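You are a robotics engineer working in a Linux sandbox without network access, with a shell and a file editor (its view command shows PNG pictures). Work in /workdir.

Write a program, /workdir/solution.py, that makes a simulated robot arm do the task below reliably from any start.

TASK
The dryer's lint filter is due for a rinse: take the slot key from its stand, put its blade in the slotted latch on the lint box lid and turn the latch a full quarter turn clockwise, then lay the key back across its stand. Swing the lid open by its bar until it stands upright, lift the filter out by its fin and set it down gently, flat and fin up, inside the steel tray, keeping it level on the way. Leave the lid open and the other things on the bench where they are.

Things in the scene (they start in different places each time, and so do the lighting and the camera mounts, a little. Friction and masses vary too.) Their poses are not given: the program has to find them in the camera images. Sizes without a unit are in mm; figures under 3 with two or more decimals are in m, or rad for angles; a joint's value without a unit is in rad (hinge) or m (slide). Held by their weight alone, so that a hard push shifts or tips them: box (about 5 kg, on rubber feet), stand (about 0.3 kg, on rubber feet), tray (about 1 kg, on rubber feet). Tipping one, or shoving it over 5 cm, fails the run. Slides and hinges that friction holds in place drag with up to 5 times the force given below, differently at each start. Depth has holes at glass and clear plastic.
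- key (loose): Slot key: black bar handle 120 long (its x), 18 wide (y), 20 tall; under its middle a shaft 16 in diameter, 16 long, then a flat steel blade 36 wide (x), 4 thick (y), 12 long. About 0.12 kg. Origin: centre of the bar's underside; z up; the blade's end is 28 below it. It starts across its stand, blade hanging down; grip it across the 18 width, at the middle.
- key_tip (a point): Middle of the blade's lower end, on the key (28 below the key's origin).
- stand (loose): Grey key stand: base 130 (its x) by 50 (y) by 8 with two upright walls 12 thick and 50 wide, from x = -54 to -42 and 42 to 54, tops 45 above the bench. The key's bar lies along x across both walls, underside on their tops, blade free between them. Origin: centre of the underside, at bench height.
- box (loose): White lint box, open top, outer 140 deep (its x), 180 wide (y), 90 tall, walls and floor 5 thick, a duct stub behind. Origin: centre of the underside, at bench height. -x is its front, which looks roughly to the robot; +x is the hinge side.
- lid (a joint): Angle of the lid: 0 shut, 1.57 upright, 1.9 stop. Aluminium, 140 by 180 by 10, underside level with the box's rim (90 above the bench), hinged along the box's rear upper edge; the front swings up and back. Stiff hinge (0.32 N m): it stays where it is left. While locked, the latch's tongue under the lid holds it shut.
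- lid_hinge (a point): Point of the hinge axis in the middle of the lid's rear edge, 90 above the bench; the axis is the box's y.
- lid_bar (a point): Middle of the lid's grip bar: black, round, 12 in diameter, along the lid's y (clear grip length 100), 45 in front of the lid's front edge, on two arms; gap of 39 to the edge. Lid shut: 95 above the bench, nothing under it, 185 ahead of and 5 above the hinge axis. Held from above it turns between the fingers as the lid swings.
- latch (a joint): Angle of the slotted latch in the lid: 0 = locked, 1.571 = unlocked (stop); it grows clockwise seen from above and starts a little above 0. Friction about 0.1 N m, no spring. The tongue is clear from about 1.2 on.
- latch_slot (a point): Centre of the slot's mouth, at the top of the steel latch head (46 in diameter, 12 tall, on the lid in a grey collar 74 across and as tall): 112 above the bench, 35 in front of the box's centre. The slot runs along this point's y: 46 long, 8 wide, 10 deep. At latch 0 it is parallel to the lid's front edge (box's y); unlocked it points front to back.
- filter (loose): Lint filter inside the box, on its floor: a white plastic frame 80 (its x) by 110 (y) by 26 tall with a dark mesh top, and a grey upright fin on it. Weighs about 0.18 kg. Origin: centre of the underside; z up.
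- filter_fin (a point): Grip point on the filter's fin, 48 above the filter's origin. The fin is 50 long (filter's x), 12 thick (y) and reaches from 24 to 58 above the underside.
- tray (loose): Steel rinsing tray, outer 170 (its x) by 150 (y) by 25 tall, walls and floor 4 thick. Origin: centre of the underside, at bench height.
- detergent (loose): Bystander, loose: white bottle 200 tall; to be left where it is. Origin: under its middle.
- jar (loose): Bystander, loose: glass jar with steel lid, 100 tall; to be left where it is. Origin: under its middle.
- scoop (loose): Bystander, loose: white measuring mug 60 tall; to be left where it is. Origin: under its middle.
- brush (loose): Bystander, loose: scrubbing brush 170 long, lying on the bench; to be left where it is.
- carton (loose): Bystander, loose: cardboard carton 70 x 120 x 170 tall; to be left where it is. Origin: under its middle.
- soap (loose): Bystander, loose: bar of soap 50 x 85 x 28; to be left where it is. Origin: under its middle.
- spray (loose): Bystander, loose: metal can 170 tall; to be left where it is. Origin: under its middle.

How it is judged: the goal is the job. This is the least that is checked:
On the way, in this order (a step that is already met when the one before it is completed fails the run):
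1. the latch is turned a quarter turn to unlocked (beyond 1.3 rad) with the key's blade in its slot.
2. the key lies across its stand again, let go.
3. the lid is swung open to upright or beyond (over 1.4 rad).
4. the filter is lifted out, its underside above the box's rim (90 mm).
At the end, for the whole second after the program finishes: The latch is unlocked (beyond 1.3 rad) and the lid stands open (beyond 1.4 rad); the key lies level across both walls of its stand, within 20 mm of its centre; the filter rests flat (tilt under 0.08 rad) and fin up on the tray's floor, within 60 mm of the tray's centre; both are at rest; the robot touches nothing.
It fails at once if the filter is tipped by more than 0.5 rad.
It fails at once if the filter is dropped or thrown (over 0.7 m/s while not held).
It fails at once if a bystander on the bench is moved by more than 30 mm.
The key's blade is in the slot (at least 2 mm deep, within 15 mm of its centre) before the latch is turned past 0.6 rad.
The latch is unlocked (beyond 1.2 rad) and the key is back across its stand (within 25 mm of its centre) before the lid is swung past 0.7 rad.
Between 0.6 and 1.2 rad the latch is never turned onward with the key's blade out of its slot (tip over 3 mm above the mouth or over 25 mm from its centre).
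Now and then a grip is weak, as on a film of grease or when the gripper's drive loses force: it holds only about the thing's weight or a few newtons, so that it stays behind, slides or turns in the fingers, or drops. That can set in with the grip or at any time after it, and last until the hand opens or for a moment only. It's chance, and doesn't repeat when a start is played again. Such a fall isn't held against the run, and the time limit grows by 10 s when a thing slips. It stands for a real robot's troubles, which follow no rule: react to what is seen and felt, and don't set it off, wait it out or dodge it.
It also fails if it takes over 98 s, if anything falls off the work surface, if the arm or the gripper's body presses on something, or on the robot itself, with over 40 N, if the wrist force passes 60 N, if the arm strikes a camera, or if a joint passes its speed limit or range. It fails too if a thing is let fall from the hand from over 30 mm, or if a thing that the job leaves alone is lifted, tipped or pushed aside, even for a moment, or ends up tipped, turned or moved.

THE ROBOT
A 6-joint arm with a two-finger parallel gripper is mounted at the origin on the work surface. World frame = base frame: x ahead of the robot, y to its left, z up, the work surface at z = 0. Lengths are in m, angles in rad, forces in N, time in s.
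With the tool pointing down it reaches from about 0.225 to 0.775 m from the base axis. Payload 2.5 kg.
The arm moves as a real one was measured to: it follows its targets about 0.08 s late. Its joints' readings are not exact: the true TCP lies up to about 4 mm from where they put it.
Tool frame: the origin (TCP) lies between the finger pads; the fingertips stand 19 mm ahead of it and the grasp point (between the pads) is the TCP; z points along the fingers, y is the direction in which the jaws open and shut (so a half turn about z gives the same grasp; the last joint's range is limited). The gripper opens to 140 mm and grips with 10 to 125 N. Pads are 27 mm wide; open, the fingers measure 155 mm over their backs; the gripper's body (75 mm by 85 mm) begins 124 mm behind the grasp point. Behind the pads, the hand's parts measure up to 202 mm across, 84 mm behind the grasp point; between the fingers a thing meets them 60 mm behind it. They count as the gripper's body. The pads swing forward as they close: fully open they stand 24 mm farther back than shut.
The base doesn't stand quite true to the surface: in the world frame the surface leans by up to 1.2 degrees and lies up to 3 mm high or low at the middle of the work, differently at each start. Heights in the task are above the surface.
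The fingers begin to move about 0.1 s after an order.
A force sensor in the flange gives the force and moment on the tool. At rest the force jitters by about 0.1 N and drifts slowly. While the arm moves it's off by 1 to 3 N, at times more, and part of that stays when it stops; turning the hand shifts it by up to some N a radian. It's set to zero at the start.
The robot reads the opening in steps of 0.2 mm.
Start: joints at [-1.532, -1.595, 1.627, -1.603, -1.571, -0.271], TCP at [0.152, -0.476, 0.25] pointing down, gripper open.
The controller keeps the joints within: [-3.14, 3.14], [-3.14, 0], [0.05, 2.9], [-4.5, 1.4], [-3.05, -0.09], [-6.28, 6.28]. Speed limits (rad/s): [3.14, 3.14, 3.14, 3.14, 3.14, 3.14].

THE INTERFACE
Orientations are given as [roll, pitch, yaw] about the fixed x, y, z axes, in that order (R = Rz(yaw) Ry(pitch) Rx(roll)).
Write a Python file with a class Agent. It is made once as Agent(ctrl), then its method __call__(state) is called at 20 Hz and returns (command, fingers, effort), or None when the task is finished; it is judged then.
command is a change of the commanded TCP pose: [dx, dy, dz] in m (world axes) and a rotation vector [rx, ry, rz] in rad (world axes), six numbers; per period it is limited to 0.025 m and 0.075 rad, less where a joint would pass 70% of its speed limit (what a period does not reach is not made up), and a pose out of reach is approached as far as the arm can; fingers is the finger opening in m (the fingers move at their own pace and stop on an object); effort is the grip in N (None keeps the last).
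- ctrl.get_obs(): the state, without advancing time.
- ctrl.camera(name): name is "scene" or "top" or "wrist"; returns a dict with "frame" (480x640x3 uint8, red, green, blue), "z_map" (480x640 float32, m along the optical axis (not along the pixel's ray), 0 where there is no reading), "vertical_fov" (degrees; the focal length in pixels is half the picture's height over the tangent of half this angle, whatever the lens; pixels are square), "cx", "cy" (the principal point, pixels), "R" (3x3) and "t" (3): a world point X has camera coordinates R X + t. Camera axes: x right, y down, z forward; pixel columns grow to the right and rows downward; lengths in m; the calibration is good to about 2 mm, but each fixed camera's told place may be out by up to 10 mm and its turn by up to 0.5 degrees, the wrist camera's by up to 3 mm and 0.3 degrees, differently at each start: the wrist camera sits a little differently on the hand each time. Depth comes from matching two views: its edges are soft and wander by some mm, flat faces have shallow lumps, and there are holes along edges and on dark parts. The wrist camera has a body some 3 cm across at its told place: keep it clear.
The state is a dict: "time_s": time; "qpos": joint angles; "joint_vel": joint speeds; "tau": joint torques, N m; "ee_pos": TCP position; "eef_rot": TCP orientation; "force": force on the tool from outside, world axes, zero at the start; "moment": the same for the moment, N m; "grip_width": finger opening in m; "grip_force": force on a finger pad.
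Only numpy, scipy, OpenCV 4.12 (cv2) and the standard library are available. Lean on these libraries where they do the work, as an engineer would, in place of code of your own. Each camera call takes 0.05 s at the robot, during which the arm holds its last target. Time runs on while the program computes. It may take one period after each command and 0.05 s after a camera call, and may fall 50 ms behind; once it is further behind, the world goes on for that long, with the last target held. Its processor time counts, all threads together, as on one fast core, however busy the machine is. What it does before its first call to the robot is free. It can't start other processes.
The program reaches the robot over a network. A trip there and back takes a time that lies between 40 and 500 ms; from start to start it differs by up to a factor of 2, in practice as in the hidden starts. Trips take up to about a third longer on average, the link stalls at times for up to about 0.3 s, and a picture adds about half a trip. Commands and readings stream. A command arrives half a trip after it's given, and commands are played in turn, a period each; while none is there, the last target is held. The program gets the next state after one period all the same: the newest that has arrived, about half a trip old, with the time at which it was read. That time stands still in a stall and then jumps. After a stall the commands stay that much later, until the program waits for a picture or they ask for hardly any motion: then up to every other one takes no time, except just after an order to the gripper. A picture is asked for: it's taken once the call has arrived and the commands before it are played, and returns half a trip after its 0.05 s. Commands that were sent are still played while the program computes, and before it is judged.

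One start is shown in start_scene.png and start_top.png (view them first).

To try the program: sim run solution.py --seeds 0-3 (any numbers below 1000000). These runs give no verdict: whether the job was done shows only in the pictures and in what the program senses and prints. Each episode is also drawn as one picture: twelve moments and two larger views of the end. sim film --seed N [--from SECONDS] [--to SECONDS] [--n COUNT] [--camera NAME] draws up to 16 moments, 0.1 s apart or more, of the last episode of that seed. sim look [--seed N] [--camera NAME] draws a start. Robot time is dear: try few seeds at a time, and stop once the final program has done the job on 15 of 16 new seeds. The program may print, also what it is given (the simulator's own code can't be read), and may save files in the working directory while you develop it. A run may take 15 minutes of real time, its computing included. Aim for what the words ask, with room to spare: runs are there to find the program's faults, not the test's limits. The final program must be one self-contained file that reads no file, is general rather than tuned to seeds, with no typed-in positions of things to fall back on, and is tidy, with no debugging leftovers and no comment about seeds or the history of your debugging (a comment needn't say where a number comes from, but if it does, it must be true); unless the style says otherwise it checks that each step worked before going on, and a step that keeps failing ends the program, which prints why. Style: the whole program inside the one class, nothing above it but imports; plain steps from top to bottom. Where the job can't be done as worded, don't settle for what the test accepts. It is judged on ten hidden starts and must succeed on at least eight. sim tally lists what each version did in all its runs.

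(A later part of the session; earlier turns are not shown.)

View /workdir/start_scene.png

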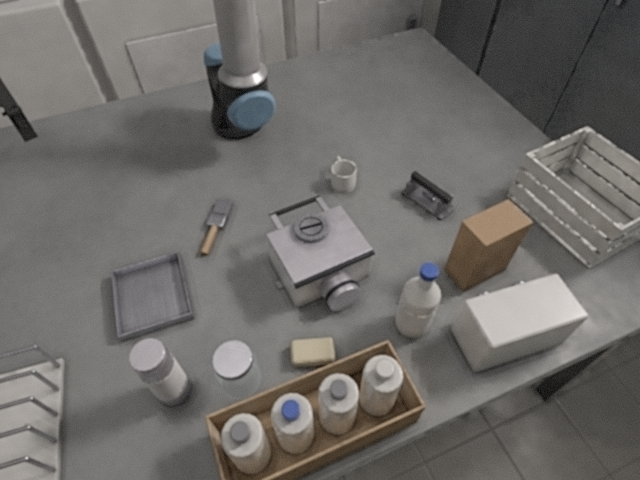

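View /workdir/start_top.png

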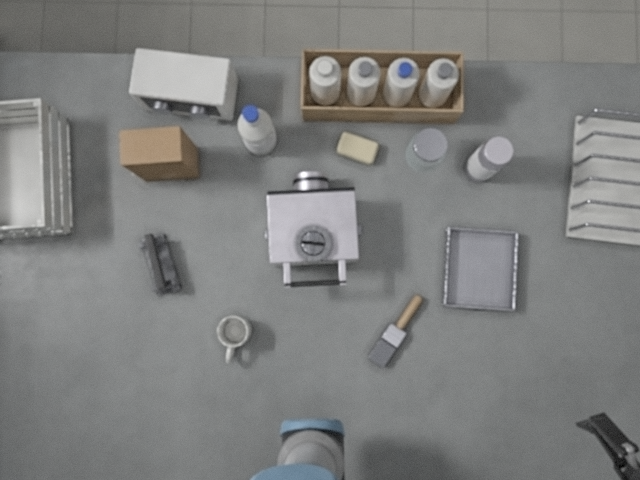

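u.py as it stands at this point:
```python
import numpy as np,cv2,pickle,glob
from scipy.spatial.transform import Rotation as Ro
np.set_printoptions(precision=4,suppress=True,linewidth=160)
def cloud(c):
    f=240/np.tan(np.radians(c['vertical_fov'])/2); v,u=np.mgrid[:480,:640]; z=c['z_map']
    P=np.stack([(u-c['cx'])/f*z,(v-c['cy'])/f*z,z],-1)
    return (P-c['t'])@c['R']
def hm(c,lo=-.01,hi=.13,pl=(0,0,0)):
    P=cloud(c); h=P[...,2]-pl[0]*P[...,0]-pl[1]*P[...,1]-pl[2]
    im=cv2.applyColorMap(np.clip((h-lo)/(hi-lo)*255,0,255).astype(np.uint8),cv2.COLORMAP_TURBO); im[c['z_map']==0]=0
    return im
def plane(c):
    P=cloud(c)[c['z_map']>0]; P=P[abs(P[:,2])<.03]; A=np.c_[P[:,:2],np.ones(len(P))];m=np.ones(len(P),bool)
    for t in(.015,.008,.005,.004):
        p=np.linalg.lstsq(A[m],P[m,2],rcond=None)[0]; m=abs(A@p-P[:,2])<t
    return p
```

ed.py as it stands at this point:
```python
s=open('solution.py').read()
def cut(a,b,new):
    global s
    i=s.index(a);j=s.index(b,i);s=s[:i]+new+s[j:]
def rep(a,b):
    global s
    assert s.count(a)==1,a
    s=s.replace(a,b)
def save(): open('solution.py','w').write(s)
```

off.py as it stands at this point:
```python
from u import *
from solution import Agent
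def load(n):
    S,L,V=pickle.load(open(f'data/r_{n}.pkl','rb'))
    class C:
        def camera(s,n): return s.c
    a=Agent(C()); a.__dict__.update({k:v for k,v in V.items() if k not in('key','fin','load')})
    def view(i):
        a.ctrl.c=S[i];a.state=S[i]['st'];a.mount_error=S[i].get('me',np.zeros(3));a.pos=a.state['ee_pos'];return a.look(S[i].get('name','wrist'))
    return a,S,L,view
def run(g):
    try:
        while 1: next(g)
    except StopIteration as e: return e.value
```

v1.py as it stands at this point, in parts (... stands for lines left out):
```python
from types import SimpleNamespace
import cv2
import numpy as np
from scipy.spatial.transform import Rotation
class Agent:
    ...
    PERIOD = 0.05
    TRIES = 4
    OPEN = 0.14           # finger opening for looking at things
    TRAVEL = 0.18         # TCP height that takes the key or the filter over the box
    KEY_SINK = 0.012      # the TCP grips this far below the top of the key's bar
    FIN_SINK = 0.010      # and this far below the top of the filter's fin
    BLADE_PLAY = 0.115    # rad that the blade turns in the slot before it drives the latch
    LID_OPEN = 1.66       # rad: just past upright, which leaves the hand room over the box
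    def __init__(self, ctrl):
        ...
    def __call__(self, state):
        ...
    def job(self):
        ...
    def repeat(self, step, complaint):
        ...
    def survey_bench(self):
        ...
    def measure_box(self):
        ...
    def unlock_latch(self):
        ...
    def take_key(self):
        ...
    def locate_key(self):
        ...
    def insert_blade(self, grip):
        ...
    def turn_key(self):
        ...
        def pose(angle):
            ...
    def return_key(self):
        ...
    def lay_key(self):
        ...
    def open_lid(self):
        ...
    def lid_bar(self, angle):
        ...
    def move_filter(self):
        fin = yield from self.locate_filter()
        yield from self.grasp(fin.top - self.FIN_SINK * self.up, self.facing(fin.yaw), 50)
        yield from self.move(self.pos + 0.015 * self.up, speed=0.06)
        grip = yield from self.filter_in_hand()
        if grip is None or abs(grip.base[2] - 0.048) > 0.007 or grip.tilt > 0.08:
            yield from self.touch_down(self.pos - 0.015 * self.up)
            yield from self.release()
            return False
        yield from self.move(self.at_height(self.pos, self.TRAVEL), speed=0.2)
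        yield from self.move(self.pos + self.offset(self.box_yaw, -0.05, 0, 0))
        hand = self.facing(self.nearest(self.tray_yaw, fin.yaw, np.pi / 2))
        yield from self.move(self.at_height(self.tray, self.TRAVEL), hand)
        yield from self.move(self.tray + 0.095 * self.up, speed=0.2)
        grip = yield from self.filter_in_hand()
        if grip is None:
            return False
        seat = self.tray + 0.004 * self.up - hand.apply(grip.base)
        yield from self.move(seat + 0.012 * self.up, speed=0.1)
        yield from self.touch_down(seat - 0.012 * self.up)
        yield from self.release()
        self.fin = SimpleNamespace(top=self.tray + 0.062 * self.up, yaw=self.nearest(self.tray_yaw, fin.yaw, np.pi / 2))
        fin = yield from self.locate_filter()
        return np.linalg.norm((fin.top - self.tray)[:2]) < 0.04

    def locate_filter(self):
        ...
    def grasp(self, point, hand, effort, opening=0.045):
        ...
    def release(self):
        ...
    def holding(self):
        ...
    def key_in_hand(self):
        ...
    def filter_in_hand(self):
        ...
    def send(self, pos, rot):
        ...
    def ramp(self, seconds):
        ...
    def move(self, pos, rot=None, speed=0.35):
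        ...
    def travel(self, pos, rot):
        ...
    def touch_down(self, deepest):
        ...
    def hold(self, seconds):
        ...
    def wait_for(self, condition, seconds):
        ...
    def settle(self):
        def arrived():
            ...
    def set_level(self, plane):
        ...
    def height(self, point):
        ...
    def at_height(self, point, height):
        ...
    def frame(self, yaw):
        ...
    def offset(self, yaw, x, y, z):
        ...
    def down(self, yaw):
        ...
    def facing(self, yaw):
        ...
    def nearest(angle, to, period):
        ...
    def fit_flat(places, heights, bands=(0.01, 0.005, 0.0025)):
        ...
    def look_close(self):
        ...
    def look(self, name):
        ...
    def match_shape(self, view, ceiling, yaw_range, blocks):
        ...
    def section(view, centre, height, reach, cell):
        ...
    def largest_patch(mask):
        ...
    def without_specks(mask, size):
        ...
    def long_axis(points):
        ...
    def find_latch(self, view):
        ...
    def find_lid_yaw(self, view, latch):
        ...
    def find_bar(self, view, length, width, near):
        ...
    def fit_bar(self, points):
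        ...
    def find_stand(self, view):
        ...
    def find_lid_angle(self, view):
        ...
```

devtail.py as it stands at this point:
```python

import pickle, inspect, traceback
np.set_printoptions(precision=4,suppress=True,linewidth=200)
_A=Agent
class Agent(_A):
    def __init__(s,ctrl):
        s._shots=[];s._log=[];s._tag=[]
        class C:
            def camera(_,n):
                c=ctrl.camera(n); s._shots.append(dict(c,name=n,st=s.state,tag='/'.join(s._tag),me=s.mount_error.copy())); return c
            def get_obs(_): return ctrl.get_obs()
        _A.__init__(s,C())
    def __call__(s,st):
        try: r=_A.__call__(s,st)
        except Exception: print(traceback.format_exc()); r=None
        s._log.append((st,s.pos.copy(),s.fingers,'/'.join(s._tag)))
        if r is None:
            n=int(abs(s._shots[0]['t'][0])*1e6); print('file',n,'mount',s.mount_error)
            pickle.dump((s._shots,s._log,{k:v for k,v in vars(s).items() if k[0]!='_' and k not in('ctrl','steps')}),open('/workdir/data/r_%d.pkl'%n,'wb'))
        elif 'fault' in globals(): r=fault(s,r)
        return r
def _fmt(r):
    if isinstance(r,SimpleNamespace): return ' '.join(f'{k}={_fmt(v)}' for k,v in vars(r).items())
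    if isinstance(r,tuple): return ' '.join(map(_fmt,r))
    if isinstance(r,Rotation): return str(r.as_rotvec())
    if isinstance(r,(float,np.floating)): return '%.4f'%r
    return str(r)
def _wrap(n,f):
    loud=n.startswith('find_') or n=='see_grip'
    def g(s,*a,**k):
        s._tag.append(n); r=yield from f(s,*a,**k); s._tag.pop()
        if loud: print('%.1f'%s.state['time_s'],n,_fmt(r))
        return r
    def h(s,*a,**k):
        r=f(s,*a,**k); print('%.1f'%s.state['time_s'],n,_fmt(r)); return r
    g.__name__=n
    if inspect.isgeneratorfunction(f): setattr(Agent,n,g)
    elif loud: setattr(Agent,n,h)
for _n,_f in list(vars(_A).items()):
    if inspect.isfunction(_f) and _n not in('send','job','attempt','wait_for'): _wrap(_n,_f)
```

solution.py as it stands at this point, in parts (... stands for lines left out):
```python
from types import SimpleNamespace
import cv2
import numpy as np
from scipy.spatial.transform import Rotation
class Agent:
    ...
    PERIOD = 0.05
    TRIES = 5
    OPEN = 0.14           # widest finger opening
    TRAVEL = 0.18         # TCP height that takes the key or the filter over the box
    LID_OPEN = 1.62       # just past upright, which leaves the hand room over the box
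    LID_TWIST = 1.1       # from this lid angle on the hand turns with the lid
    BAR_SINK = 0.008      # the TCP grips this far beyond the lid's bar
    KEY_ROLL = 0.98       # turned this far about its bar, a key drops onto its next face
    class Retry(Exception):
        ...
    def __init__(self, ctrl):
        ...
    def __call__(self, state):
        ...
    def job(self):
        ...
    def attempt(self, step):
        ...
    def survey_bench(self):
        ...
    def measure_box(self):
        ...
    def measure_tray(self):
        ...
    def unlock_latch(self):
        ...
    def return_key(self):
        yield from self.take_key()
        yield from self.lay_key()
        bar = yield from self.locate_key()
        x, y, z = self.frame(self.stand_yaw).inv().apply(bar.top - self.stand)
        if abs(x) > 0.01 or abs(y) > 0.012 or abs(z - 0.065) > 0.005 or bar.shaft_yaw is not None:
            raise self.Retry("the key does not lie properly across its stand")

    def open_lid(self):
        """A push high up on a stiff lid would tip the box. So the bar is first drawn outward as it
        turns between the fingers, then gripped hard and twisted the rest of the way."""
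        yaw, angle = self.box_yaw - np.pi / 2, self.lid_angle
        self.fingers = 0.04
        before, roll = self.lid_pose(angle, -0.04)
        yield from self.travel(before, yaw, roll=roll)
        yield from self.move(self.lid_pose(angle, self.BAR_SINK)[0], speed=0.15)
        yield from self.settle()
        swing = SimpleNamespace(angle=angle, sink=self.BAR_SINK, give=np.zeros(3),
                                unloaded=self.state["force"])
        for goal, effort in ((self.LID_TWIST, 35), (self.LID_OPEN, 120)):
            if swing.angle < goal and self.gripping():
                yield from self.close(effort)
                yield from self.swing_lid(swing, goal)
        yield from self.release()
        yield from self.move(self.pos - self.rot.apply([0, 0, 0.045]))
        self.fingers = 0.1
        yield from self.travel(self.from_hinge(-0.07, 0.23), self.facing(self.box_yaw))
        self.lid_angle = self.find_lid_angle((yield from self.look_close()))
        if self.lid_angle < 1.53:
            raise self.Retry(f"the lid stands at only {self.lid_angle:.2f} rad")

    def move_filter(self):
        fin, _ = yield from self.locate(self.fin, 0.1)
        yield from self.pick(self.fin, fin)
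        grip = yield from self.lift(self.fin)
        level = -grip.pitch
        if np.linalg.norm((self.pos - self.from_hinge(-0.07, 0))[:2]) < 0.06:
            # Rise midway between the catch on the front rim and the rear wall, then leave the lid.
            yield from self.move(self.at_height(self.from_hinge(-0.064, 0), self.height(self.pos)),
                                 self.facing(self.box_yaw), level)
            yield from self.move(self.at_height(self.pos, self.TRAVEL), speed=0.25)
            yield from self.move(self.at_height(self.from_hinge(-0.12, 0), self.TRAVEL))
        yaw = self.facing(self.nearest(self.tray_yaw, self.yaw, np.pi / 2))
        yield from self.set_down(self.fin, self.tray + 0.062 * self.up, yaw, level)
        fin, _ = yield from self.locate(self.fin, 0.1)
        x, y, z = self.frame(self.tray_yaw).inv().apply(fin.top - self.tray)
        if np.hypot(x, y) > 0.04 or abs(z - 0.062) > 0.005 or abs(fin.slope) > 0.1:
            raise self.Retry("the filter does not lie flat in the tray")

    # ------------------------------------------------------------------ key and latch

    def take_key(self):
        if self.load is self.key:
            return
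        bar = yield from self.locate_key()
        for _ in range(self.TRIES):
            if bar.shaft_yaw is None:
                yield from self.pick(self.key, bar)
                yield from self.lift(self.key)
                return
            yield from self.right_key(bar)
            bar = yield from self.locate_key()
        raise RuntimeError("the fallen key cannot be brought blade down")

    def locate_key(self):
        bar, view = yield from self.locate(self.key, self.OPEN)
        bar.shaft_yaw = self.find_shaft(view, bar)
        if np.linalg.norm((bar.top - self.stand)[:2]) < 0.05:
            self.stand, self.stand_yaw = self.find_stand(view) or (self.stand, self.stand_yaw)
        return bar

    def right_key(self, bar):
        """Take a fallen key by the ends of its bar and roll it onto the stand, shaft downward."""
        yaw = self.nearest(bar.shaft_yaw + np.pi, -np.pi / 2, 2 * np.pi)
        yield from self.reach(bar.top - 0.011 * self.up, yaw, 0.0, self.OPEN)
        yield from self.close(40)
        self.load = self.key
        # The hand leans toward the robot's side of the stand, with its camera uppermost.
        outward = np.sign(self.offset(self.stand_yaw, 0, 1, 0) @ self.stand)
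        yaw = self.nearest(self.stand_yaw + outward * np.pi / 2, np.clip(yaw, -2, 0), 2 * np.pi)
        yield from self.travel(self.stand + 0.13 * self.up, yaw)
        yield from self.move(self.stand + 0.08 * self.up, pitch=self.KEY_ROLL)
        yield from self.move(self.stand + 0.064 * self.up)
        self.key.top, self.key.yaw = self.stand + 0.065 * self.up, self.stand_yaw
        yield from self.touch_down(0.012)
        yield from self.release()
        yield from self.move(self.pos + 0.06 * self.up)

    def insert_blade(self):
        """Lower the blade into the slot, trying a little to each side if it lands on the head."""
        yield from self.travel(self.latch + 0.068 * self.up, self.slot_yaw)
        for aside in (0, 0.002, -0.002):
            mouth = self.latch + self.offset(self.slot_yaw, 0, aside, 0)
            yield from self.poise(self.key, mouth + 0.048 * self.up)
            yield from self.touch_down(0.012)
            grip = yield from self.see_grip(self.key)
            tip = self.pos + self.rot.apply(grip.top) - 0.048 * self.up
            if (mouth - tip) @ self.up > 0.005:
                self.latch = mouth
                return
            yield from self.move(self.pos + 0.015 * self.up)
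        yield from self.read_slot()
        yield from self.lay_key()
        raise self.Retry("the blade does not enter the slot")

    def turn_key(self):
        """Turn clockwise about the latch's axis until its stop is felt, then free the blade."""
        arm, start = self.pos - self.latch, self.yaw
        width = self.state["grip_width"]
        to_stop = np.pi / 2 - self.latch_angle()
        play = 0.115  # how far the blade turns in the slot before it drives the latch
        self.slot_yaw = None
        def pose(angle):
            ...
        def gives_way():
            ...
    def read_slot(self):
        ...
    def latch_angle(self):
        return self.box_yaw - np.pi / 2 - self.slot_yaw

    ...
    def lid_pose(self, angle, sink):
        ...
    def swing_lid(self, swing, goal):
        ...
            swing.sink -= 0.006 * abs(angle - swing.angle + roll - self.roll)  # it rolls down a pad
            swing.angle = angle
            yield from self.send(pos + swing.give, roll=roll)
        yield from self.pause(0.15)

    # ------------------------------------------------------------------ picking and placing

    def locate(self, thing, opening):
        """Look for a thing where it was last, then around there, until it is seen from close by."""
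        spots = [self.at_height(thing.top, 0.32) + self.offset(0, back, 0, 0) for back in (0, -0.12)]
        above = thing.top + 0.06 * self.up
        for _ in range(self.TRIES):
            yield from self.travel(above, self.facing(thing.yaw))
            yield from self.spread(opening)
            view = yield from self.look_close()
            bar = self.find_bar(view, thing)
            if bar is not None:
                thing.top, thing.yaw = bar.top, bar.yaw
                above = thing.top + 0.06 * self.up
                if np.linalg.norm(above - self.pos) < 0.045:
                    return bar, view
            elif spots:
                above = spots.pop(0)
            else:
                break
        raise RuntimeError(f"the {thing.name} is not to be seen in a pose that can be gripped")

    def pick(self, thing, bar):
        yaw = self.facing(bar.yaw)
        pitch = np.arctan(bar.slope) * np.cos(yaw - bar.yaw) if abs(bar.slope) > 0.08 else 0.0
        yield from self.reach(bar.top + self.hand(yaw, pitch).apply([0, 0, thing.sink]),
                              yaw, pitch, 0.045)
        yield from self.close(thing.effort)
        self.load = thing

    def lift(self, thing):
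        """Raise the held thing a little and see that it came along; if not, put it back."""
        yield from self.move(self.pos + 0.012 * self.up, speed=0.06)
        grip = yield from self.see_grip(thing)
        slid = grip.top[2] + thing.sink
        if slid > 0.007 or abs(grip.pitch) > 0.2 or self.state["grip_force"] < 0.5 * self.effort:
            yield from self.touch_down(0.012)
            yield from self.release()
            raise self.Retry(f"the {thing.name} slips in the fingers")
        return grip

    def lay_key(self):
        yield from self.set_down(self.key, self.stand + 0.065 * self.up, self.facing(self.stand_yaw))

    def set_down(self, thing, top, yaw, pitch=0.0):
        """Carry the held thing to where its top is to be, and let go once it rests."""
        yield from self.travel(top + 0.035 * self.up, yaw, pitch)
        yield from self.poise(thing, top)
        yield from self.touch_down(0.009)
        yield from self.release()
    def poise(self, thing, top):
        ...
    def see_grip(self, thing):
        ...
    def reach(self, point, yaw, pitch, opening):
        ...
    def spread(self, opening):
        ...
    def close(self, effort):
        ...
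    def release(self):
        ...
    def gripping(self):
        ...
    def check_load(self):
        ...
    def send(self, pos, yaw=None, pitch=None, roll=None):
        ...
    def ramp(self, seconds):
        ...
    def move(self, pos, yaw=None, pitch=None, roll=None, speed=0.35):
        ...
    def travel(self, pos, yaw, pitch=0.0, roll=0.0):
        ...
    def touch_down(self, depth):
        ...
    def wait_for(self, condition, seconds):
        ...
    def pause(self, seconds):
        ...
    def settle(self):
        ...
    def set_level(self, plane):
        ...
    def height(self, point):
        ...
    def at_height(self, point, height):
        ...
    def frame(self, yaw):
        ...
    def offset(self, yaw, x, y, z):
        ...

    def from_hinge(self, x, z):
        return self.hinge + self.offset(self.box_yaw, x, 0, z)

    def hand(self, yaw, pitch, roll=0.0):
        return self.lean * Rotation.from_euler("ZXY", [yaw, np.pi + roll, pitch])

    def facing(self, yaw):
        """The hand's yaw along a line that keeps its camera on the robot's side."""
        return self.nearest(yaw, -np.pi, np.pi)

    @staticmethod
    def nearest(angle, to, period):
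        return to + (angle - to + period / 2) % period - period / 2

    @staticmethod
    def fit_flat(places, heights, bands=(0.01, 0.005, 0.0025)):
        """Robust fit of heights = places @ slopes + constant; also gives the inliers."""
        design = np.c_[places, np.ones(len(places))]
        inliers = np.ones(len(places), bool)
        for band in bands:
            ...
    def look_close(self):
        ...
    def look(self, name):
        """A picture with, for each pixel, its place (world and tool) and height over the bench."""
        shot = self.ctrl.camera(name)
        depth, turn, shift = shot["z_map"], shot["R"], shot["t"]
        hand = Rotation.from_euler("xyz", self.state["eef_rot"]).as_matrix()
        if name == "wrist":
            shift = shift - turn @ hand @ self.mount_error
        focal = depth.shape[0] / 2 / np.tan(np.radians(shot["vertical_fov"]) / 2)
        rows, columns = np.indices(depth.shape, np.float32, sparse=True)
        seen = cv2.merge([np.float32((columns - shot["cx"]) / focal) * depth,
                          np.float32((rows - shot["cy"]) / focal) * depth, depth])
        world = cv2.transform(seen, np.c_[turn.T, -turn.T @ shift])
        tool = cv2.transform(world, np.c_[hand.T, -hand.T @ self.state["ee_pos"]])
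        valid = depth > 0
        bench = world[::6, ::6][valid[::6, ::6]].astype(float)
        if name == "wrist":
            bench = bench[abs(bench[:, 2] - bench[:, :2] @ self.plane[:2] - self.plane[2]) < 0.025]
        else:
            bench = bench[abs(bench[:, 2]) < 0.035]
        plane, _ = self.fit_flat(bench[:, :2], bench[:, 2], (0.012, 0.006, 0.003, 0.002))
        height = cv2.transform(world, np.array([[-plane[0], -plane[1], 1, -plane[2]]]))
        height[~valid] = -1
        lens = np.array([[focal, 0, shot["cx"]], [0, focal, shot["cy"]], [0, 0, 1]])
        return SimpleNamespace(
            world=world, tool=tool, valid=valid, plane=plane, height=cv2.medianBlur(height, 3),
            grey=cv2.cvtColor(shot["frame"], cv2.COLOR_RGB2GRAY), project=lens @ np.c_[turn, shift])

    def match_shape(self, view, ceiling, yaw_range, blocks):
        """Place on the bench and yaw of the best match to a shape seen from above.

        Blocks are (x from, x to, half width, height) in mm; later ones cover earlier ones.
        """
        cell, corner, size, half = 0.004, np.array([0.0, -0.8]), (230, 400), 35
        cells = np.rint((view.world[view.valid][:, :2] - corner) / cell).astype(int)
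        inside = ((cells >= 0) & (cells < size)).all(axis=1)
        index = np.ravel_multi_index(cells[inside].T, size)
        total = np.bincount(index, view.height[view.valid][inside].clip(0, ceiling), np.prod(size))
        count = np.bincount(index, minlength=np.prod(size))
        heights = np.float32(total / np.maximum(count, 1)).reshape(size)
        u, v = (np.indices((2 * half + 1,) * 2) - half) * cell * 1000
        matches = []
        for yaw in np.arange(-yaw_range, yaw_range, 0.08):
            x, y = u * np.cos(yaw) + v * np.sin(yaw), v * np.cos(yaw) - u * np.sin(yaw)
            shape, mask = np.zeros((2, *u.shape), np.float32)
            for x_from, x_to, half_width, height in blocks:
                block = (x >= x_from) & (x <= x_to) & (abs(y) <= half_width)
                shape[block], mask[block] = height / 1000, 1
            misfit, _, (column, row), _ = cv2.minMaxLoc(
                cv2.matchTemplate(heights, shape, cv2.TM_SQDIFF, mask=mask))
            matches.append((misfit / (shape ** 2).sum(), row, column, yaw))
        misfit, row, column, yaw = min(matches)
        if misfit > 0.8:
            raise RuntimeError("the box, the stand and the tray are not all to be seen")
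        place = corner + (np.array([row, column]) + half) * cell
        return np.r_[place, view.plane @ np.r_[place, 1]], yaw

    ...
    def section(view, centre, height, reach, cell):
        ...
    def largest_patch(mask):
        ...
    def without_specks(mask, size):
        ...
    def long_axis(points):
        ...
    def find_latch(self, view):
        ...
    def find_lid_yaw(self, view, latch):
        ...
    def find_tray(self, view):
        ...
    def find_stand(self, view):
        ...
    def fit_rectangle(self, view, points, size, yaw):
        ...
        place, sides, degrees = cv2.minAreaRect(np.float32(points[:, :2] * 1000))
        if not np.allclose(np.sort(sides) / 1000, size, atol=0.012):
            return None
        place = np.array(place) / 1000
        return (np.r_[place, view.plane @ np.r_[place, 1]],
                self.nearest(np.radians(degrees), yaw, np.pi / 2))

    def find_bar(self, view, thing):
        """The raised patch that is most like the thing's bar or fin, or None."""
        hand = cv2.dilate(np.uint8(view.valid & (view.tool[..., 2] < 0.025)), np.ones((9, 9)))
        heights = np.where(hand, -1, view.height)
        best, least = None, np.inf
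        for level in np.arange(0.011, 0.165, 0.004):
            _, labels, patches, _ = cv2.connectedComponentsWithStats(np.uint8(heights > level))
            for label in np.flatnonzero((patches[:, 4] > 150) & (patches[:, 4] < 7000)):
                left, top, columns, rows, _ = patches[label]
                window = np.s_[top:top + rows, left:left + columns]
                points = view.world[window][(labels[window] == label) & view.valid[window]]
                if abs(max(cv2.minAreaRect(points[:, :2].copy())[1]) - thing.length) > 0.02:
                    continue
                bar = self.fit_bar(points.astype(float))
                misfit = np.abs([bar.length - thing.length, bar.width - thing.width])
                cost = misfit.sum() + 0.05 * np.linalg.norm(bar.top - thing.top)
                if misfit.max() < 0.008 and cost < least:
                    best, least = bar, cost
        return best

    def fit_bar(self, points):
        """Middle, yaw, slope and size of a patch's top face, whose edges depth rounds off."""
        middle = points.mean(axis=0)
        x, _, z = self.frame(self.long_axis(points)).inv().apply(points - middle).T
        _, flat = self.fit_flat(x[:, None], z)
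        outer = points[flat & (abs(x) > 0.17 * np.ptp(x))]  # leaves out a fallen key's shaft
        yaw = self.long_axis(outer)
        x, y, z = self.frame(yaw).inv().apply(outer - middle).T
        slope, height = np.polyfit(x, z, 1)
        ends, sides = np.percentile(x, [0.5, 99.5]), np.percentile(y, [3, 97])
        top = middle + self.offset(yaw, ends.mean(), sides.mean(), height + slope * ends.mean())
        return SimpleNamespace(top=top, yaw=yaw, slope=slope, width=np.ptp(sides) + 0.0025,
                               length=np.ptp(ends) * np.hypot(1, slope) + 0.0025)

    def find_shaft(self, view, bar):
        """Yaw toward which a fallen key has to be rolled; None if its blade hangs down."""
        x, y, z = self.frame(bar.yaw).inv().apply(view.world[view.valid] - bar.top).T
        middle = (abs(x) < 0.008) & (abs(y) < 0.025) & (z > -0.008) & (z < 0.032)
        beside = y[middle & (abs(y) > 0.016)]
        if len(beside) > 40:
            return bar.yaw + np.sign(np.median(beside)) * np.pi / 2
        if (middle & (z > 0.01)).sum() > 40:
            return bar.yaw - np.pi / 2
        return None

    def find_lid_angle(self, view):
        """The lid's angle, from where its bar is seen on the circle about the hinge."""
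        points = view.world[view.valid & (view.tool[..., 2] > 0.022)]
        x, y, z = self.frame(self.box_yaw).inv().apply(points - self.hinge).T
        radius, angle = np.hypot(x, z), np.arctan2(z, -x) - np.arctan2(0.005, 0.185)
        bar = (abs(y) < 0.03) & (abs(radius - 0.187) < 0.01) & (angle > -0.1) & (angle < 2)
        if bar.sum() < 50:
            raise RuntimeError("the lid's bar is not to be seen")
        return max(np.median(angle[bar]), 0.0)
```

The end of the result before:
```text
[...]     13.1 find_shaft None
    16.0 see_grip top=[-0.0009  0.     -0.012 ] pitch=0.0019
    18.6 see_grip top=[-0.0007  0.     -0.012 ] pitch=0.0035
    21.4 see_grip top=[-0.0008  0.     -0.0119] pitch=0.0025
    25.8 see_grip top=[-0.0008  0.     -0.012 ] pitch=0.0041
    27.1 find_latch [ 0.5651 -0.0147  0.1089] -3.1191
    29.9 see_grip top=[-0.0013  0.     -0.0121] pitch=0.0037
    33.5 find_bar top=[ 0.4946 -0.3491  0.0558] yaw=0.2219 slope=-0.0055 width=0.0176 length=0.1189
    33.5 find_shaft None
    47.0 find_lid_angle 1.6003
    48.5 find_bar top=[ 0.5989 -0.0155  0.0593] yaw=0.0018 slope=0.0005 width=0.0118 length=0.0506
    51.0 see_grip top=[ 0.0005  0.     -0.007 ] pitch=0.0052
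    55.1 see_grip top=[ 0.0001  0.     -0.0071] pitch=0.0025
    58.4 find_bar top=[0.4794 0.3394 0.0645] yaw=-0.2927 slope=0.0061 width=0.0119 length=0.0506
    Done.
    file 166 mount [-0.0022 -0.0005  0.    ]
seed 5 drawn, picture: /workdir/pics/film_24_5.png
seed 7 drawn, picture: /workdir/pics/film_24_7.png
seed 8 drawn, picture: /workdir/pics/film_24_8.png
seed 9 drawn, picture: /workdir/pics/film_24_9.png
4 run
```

```bash
cd /workdir; python3 pl.py 36645 16 41; python3 -c "
from u import *
S,L,V=pickle.load(open('data/r_36645.pkl','rb'))
for s,p,f,t in L:
    if abs(s['joint_vel']).max()>1.85 or 17.8<s['time_s']<18.9: print(s['time_s'],s['ee_pos'],s['joint_vel'].round(2),s['grip_width'],s['grip_force'])"
```

View /workdir/m.png

View /workdir/pics/film_24_8.png

```text
17.8417 [0.5285 0.315  0.1763] [-0.05 -0.04  0.05 -0.02  0.   -0.28] 0.015870000000000002 59.09847378730774
17.8917 [0.5284 0.3125 0.1762] [-0.11 -0.08  0.11 -0.02 -0.   -0.58] 0.015870000000000002 59.096914529800415
17.9333 [0.5285 0.3091 0.1762] [-0.14 -0.1   0.13 -0.03 -0.   -0.72] 0.015870000000000002 59.09537672996521
17.9917 [0.5287 0.3033 0.1763] [-0.18 -0.12  0.16 -0.04 -0.   -0.87] 0.015870000000000002 59.09248173236847
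18.0333 [0.5289 0.2986 0.1763] [-0.19 -0.13  0.17 -0.04 -0.   -0.96] 0.015870000000000002 59.090614914894104
18.0833 [0.5291 0.2924 0.1764] [-0.21 -0.14  0.18 -0.04 -0.01 -1.06] 0.015870000000000002 59.08734619617462
18.1333 [0.5292 0.2855 0.1764] [-0.24 -0.15  0.19 -0.04 -0.01 -1.15] 0.015870000000000002 59.080671072006226
18.1917 [0.5295 0.2769 0.1765] [-0.26 -0.16  0.2  -0.04 -0.   -1.25] 0.015870000000000002 59.08614635467529
18.2333 [0.5297 0.2703 0.1765] [-0.27 -0.17  0.2  -0.04 -0.01 -1.32] 0.015870000000000002 59.08880352973938
18.2917 [0.53   0.2605 0.1766] [-0.29 -0.17  0.21 -0.04 -0.   -1.41] 0.015870000000000002 59.089940786361694
18.3333 [0.5302 0.2532 0.1766] [-0.3  -0.17  0.21 -0.04 -0.01 -1.46] 0.015870000000000002 59.09003734588623
18.3833 [0.5305 0.2441 0.1767] [-0.32 -0.17  0.21 -0.04 -0.   -1.52] 0.022770000000000002 0.0
18.4417 [0.5308 0.233  0.1769] [-0.33 -0.18  0.21 -0.04 -0.   -1.58] 0.02392 0.0
18.4917 [0.5311 0.2233 0.177 ] [-0.35 -0.17  0.21 -0.04 -0.   -1.62] 0.02392 0.0
18.5333 [0.5313 0.215  0.177 ] [-0.35 -0.17  0.2  -0.03 -0.01 -1.65] 0.02392 0.0
18.5833 [0.5316 0.2049 0.1771] [-0.36 -0.16  0.19 -0.03 -0.01 -1.67] 0.02392 0.0
18.6333 [0.5319 0.1947 0.1771] [-0.37 -0.16  0.18 -0.03 -0.01 -1.69] 0.02392 0.0
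18.6917 [0.5322 0.1827 0.1772] [-0.37 -0.14  0.17 -0.02 -0.01 -1.7 ] 0.02392 0.0
18.7417 [0.5325 0.1725 0.1773] [-0.37 -0.14  0.16 -0.02 -0.   -1.7 ] 0.02392 0.0
18.7833 [0.5327 0.1639 0.1773] [-0.37 -0.13  0.15 -0.02 -0.   -1.69] 0.0161 0.0
18.8417 [0.5331 0.1522 0.1774] [-0.37 -0.12  0.13 -0.02 -0.   -1.66] 0.0020700000000000002 0.0
18.8833 [0.5333 0.1439 0.1775] [-0.36 -0.11  0.13 -0.02 -0.   -1.64] 0.0 0.0
31.0 [ 0.7583 -0.0286  0.3166] [-0.11  1.02 -1.92  0.9  -0.   -1.3 ] 0.14007 0.0
31.0583 [ 0.7654 -0.0349  0.3165] [-0.11  1.06 -2.02  0.92  0.   -1.17] 0.14007 0.0
```

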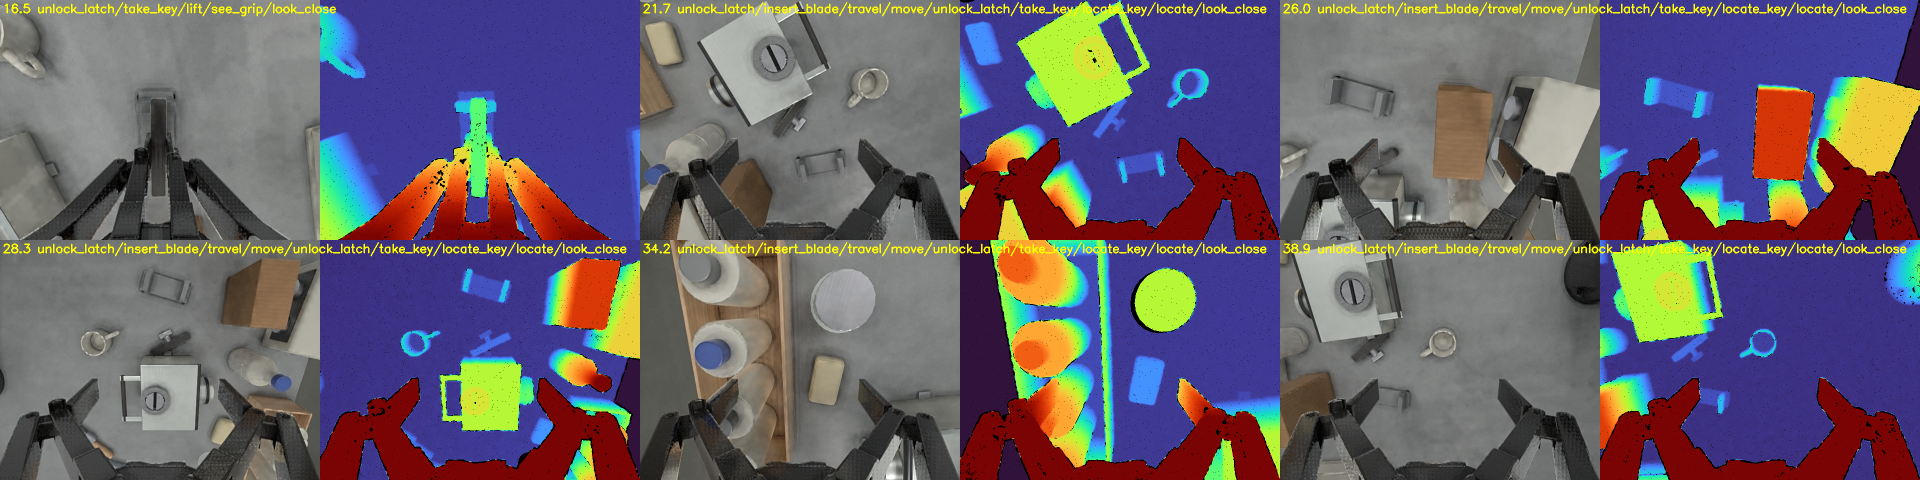

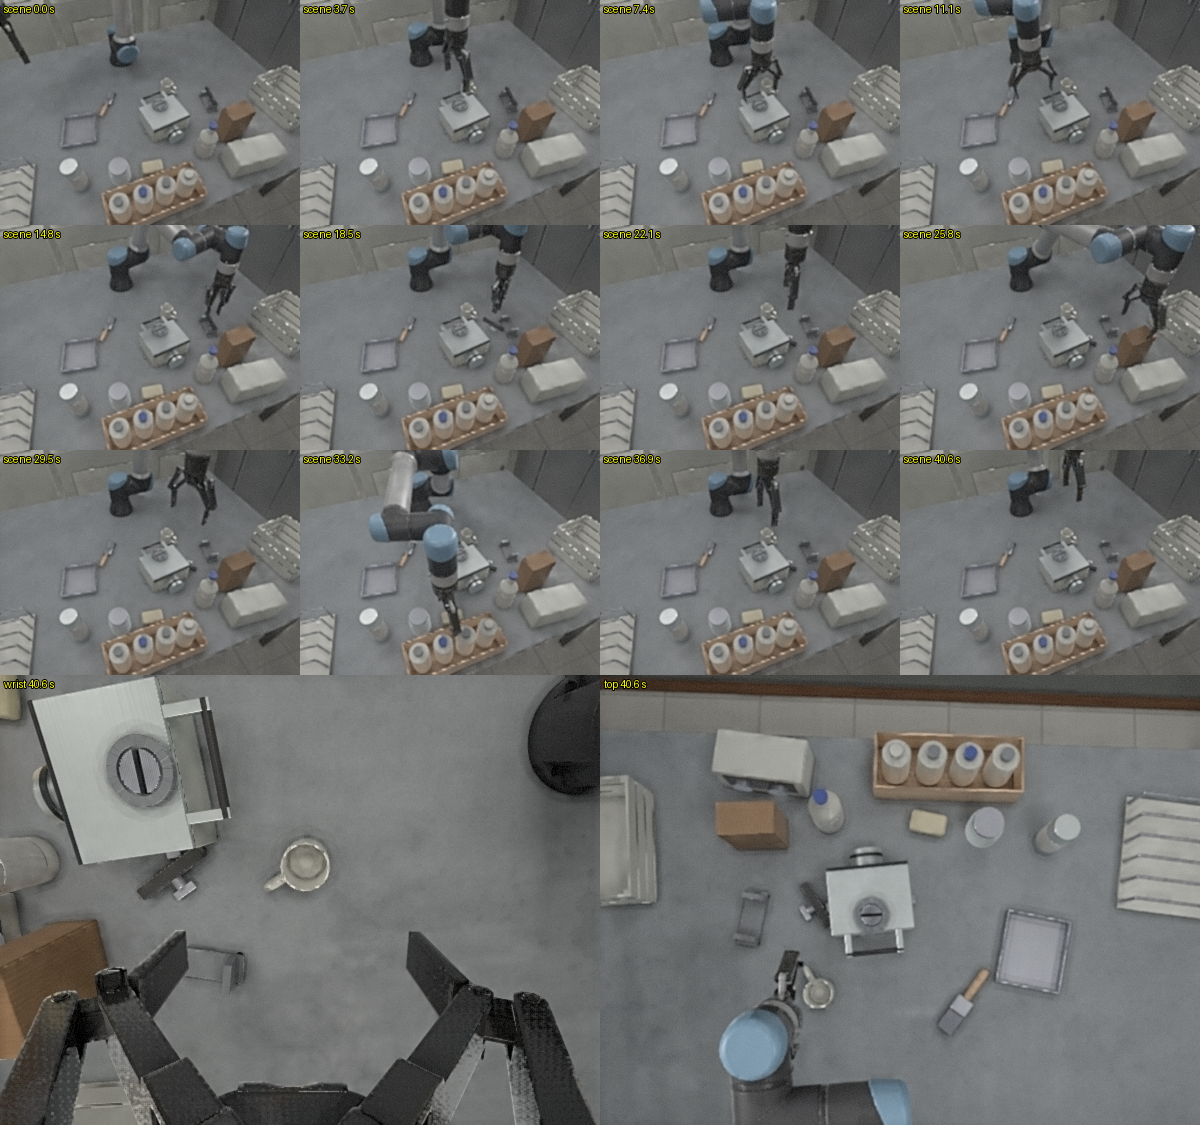

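```bash
cd /workdir; python3 - <<'E'
from ed import *
cut("    def find_bar","    def fit_bar",'''    def find_bar(self, view, thing):
        """The raised patch near the thing's last place that is most like its bar or fin, or None."""
        cell, size = 0.002, 220
        cells = np.rint((view.world[..., :2] - thing.top[:2]) / cell).astype(int) + size // 2
        near = view.scenery & ((cells >= 0) & (cells < size)).all(axis=2) & (view.height > 0.01)
        cells, points, heights = tuple(cells[near].T), view.world[near], view.height[near]
        tops = np.zeros((size, size), np.float32)
        np.maximum.at(tops, cells, heights)
        best, least = None, np.inf
        for level in np.arange(0.011, 0.165, 0.004):
            band = self.without_specks((tops > level) & (tops < level + 0.06), 3)
            count, labels, patches, _ = cv2.connectedComponentsWithStats(np.uint8(band))
            for label in range(1, count):
                if not 0.8 < np.hypot(*patches[label, 2:4]) * cell / thing.length < 1.6:
                    continue
                patch = points[(labels[cells] == label) & (heights > level)]
                if len(patch) < 100:
                    continue
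                bar = self.fit_bar(patch.astype(float))
                misfit = np.abs([bar.length - thing.length, bar.width - thing.width])
                cost = misfit.sum() + 0.05 * np.linalg.norm(bar.top - thing.top)
                if (misfit < (0.12 * thing.length, 0.006)).all() and cost < least:
                    best, least = bar, cost
        return best

''')
rep("""        lens = np.array(""","""        own = cv2.dilate(np.uint8(valid & (tool[..., 2] < 0.022)), np.ones((9, 9))) > 0
        lens = np.array(""")
cut("            world=world, tool=tool","\n    def match_shape",'''            world=world, tool=tool, valid=valid, scenery=valid & ~own, plane=plane,
            height=cv2.medianBlur(height, 3), project=lens @ np.c_[turn, shift],
            grey=cv2.cvtColor(shot["frame"], cv2.COLOR_RGB2GRAY))
''')
rep("""        points = view.world[view.valid & (view.tool[..., 2] > 0.022)]
        x, y, z = self.frame(self.box_yaw).inv().apply(points - self.hinge).T""","        x, y, z = self.frame(self.box_yaw).inv().apply(view.world[view.scenery] - self.hinge).T")
rep("view.world[view.valid] - bar.top","view.world[view.scenery] - bar.top")
cut("    def locate(self","    def pick(",'''    def locate(self, thing, opening):
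        """Look for a thing where it was last, then around there, until it is seen from close by."""
        spots = [self.at_height(thing.top, 0.22) + self.offset(0, back, 0, 0) for back in (0, -0.1)]
        above = None
        for _ in range(self.TRIES):
            self.fingers = opening
            yield from self.travel(self.viewpoint(thing) if above is None else above,
                                   self.along(thing.yaw))
            yield from self.spread(opening)
            view = yield from self.look_close()
            bar = self.find_bar(view, thing)
            if bar is not None:
                thing.top, thing.yaw, above = bar.top, bar.yaw, None
                if np.linalg.norm(self.viewpoint(thing) - self.pos) < 0.045:
                    bar.view = view
                    return bar
            elif spots:
                thing.top = above = spots.pop(0)
            else:
                break
        raise RuntimeError(f"the {thing.name} is not to be seen in a pose that can be gripped")

    def viewpoint(self, thing):
        """Just above a thing, but with the open fingers higher than the box."""
        return self.at_height(thing.top, np.clip(self.height(thing.top) + 0.06, 0.128, 0.21))

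''')
cut("    def take_key","    def insert_blade",'''    def take_key(self):
        if self.load is self.key:
            return
        for _ in range(self.TRIES):
            bar = yield from self.locate_key()
            if bar.shaft_yaw is None:
                yield from self.pick(self.key, bar)
                yield from self.lift(self.key)
                return
            yield from self.recover_key(bar)
        raise RuntimeError("the fallen key cannot be brought blade down")

    def locate_key(self):
        bar = yield from self.locate(self.key, self.OPEN)
        bar.shaft_yaw = self.find_shaft(bar.view, bar)
        if np.linalg.norm((bar.top - self.stand)[:2]) < 0.05:
            self.stand, self.stand_yaw = self.find_stand(bar.view) or (self.stand, self.stand_yaw)
        return bar

    def lay_key(self):
        yield from self.set_down(self.key, self.stand + 0.065 * self.up, self.along(self.stand_yaw))

    def recover_key(self, bar):
        """Take a fallen key by the ends of its bar and roll it onto the stand, shaft downward.

        If there is no room at the ends, it is only moved to the stand, by a grip near one end.
        """
        over_ends = self.nearest(bar.shaft_yaw + np.pi, -np.pi / 2, 2 * np.pi)
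        grips = [(0, y, over_ends, self.OPEN, -0.011) for y in (0, 0.012, -0.012)]
        grips += [(x, 0, self.along(bar.yaw), 0.034, 0.006) for x in (0.04, -0.04, 0.055, -0.055)]
        for x, y, yaw, opening, z in grips:
            point = bar.top + self.offset(bar.yaw, x, y, z + bar.slope * x)
            if self.hand_fits(bar.view, point, yaw, opening) and (x or abs(bar.slope) < 0.07):
                break
        else:
            raise RuntimeError("there is no room for the fingers at the fallen key")
        yield from self.reach(point, yaw, 0.0, opening)
        yield from self.close(self.key.effort)
        self.load = self.key
        middle = self.rot.inv().apply(bar.top - 0.009 * self.up - self.pos)
        if x:
            yaw, pitch, rest = self.along(self.stand_yaw), 0.0, 0.054
        else:
            # The hand leans toward the robot's side of the stand, with its camera uppermost.
            outward = np.sign(self.offset(self.stand_yaw, 0, 1, 0) @ self.stand)
            yaw = self.nearest(self.stand_yaw + outward * np.pi / 2, np.clip(yaw, -2, 0), 2 * np.pi)
            pitch, rest = self.KEY_ROLL, 0.058
        seat = self.stand + rest * self.up - self.hand(yaw, pitch).apply(middle)
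        yield from self.travel(seat + 0.06 * self.up, yaw)
        yield from self.move(seat + 0.02 * self.up, pitch=pitch)
        yield from self.move(seat + 0.005 * self.up)
        yield from self.touch_down(0.01)
        yield from self.release()
        self.key.top, self.key.yaw = self.stand + 0.065 * self.up, self.stand_yaw

''')
rep("    def lay_key(self):\n        yield from self.set_down(self.key, self.stand + 0.065 * self.up, self.facing(self.stand_yaw))\n\n","")
rep("    def find_lid_angle",'''    def hand_fits(self, view, point, yaw, opening):
        """Whether nothing is seen in the way of the fingers and their links above a grip point."""
        x, y, z = self.frame(yaw).inv().apply(view.world[view.scenery] - point).T
        beyond = abs(y) - opening / 2
        tips = -0.018 + 0.016 * (opening / self.OPEN) ** 2
        fingers = (abs(x) < 0.016) & (beyond > -0.002) & (beyond < 0.011) & (z > tips)
        links = (abs(x) < 0.021) & (beyond < 0.038) & (z > tips + 0.065)
        return (fingers | links).sum() < 15

    def find_lid_angle''')
cut("    def facing","    @staticmethod",'''    def along(self, yaw):
        """The hand's yaw along a line that takes the least turning and suits the wrist's range."""
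        return self.nearest(yaw, np.clip(self.yaw, -np.pi, 0), np.pi)

''')
import ed
ed.s=ed.s.replace("self.facing(self.box_yaw)","self.box_yaw - np.pi").replace("self.facing(","self.along(").replace("fin, _ = yield from","fin = yield from")
rep("        yield from self.travel(self.from_hinge(-0.07, 0.23)","        # From here on the wrist camera stays on the robot's side, away from the lid.\n        yield from self.travel(self.from_hinge(-0.07, 0.23)")
save()
d=open('devtail.py').read().replace("s._tag.append(n); r=yield from f(s,*a,**k); s._tag.pop()","s._tag.append(n)\n        try: r=yield from f(s,*a,**k)\n        finally: s._tag.pop()").replace("for k,v in vars(r).items())","for k,v in vars(r).items() if k!='view')").replace("n=='see_grip'","n in('see_grip','hand_fits')")
open('devtail.py','w').write(d)
E
python3 -c "
from off import *
import time
for f in sorted(glob.glob('data/r_*')):
    a,S,L,view=load(f[7:-4]);print(f)
    for i,c in enumerate(S):
        if 'locate' in c['tag']:
            th=a.key if 'locate_key' in c['tag'] else a.fin;v=view(i);th.top=a.pos-[0,0,.06];t=time.time();b=a.find_bar(v,th)
            print('  ',th.name,b and (b.top,'%.3f %.3f %.4f %.4f'%(b.yaw,b.slope,b.width,b.length),th is a.key and a.find_shaft(v,b)),'%.3f'%(time.time()-t))
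        if c['tag']=='open_lid/look_close': print('   lid',a.find_lid_angle(view(i)))
"
```

```text
data/r_12678.pkl
   key (array([0.5172, 0.3578, 0.0615]), '0.485 -0.010 0.0178 0.1189', None) 0.054
   key (array([0.5174, 0.3518, 0.061 ]), '0.501 -0.019 0.0181 0.1162', None) 0.046
   lid 1.5948254063948095
   filter (array([ 0.6031, -0.0269,  0.0613]), '0.110 -0.004 0.0120 0.0509', False) 0.036
   filter (array([ 0.4658, -0.3305,  0.0746]), '0.098 0.051 0.0123 0.0500', False) 0.034
   filter (array([ 0.4676, -0.3304,  0.0748]), '0.105 0.042 0.0118 0.0495', False) 0.026
   filter (array([ 0.4571, -0.3358,  0.0646]), '-0.302 -0.001 0.0125 0.0507', False) 0.028
data/r_166.pkl
   key (array([ 0.4951, -0.3464,  0.0555]), '0.245 -0.010 0.0180 0.1196', None) 0.054
   key (array([ 0.4945, -0.3491,  0.0558]), '0.223 -0.006 0.0177 0.1188', None) 0.049
   lid 1.6002539701608751
   filter (array([ 0.5989, -0.0155,  0.0593]), '0.002 0.003 0.0118 0.0506', False) 0.025
   filter (array([0.4794, 0.3394, 0.0645]), '-0.295 0.006 0.0119 0.0505', False) 0.030
data/r_19078.pkl
   key (array([ 0.5026, -0.3607,  0.0636]), '-0.144 -0.016 0.0184 0.1199', None) 0.046
   key (array([ 0.5041, -0.3606,  0.0641]), '-0.115 -0.006 0.0174 0.1198', None) 0.043
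   lid 1.5995069818845868
   filter (array([0.5817, 0.0362, 0.0604]), '0.253 0.000 0.0118 0.0506', False) 0.043
   filter (array([0.488 , 0.3206, 0.0607]), '0.037 0.000 0.0117 0.0508', False) 0.030
data/r_20295.pkl
   key (array([ 0.4794, -0.323 ,  0.0569]), '-0.493 -0.013 0.0177 0.1194', None) 0.054
   key (array([ 0.4781, -0.3226,  0.0568]), '-0.551 -0.014 0.0176 0.1187', None) 0.044
   lid 1.5962620166567107
   filter (array([ 0.5699, -0.0262,  0.0595]), '-0.202 0.005 0.0120 0.0517', False) 0.025
   filter (array([0.5092, 0.3381, 0.0637]), '-0.250 0.004 0.0122 0.0500', False) 0.027
data/r_25565.pkl
   key (array([0.5429, 0.3371, 0.0687]), '-0.246 -0.004 0.0177 0.1190', None) 0.056
   key (array([0.5433, 0.3367, 0.0688]), '-0.240 -0.002 0.0177 0.1204', None) 0.050
   key (array([0.542 , 0.333 , 0.0683]), '-0.202 -0.014 0.0185 0.1209', None) 0.046
   filter (array([ 0.5797, -0.0097,  0.0651]), '-0.022 0.001 0.0119 0.0508', False) 0.028
   filter (array([ 0.5137, -0.3551,  0.0643]), '0.256 0.000 0.0117 0.0508', False) 0.028
data/r_3287.pkl
   key (array([ 0.5154, -0.3516,  0.058 ]), '-0.432 -0.014 0.0187 0.1199', None) 0.042
   key (array([ 0.5164, -0.3554,  0.0584]), '-0.411 -0.008 0.0178 0.1210', None) 0.040
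   lid 1.545511467598347
   filter (array([ 0.5595, -0.0237,  0.0587]), '-0.048 0.000 0.0126 0.0511', False) 0.041
   filter (array([0.4686, 0.3216, 0.0583]), '-0.003 0.007 0.0127 0.0501', False) 0.029
data/r_3358.pkl
   key (array([ 0.5309, -0.3238,  0.0647]), '-0.338 -0.012 0.0181 0.1190', None) 0.044
   key (array([ 0.5289, -0.3287,  0.0652]), '-0.389 -0.004 0.0176 0.1197', None) 0.041
   lid 1.6063174482993157
   filter (array([ 0.6071, -0.0098,  0.0608]), '-0.158 0.003 0.0126 0.0510', False) 0.028
   filter (array([0.5113, 0.3174, 0.0599]), '0.009 0.007 0.0118 0.0509', False) 0.027
data/r_36645.pkl
   key (array([0.5268, 0.324 , 0.0627]), '-0.180 -0.006 0.0179 0.1193', None) 0.062
   key (array([0.5605, 0.1716, 0.0152]), '0.566 -0.007 0.0184 0.1191', np.float64(2.136494010321404)) 0.042
   key None 0.110
   key (array([0.5604, 0.1694, 0.015 ]), '0.596 0.004 0.0190 0.1181', np.float64(2.1666435901620087)) 0.082
   key None 0.025
   key None 0.021
data/r_6823.pkl
   key (array([ 0.5192, -0.3335,  0.058 ]), '0.441 -0.048 0.0193 0.1200', None) 0.047
   key (array([ 0.5206, -0.3331,  0.0599]), '0.383 -0.007 0.0175 0.1200', None) 0.045
   lid 1.5907216359187741
   filter (array([0.5904, 0.0387, 0.0644]), '-0.181 0.006 0.0120 0.0507', False) 0.025
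   filter (array([0.4838, 0.3468, 0.0675]), '-0.152 0.007 0.0120 0.0507', False) 0.040
data/r_7014.pkl
   key (array([ 0.4961, -0.3041,  0.0631]), '0.306 -0.015 0.0180 0.1200', None) 0.045
   key (array([ 0.5026, -0.3044,  0.063 ]), '0.278 -0.014 0.0183 0.1202', None) 0.044
   lid 1.5445344895800128
   filter (array([ 0.5866, -0.0312,  0.0643]), '-0.291 0.008 0.0120 0.0508', False) 0.024
   filter (array([ 0.5861, -0.0317,  0.0642]), '-0.287 0.002 0.0119 0.0517', False) 0.040
   filter (array([0.528 , 0.3486, 0.0678]), '-0.354 -0.000 0.0118 0.0508', False) 0.049
```

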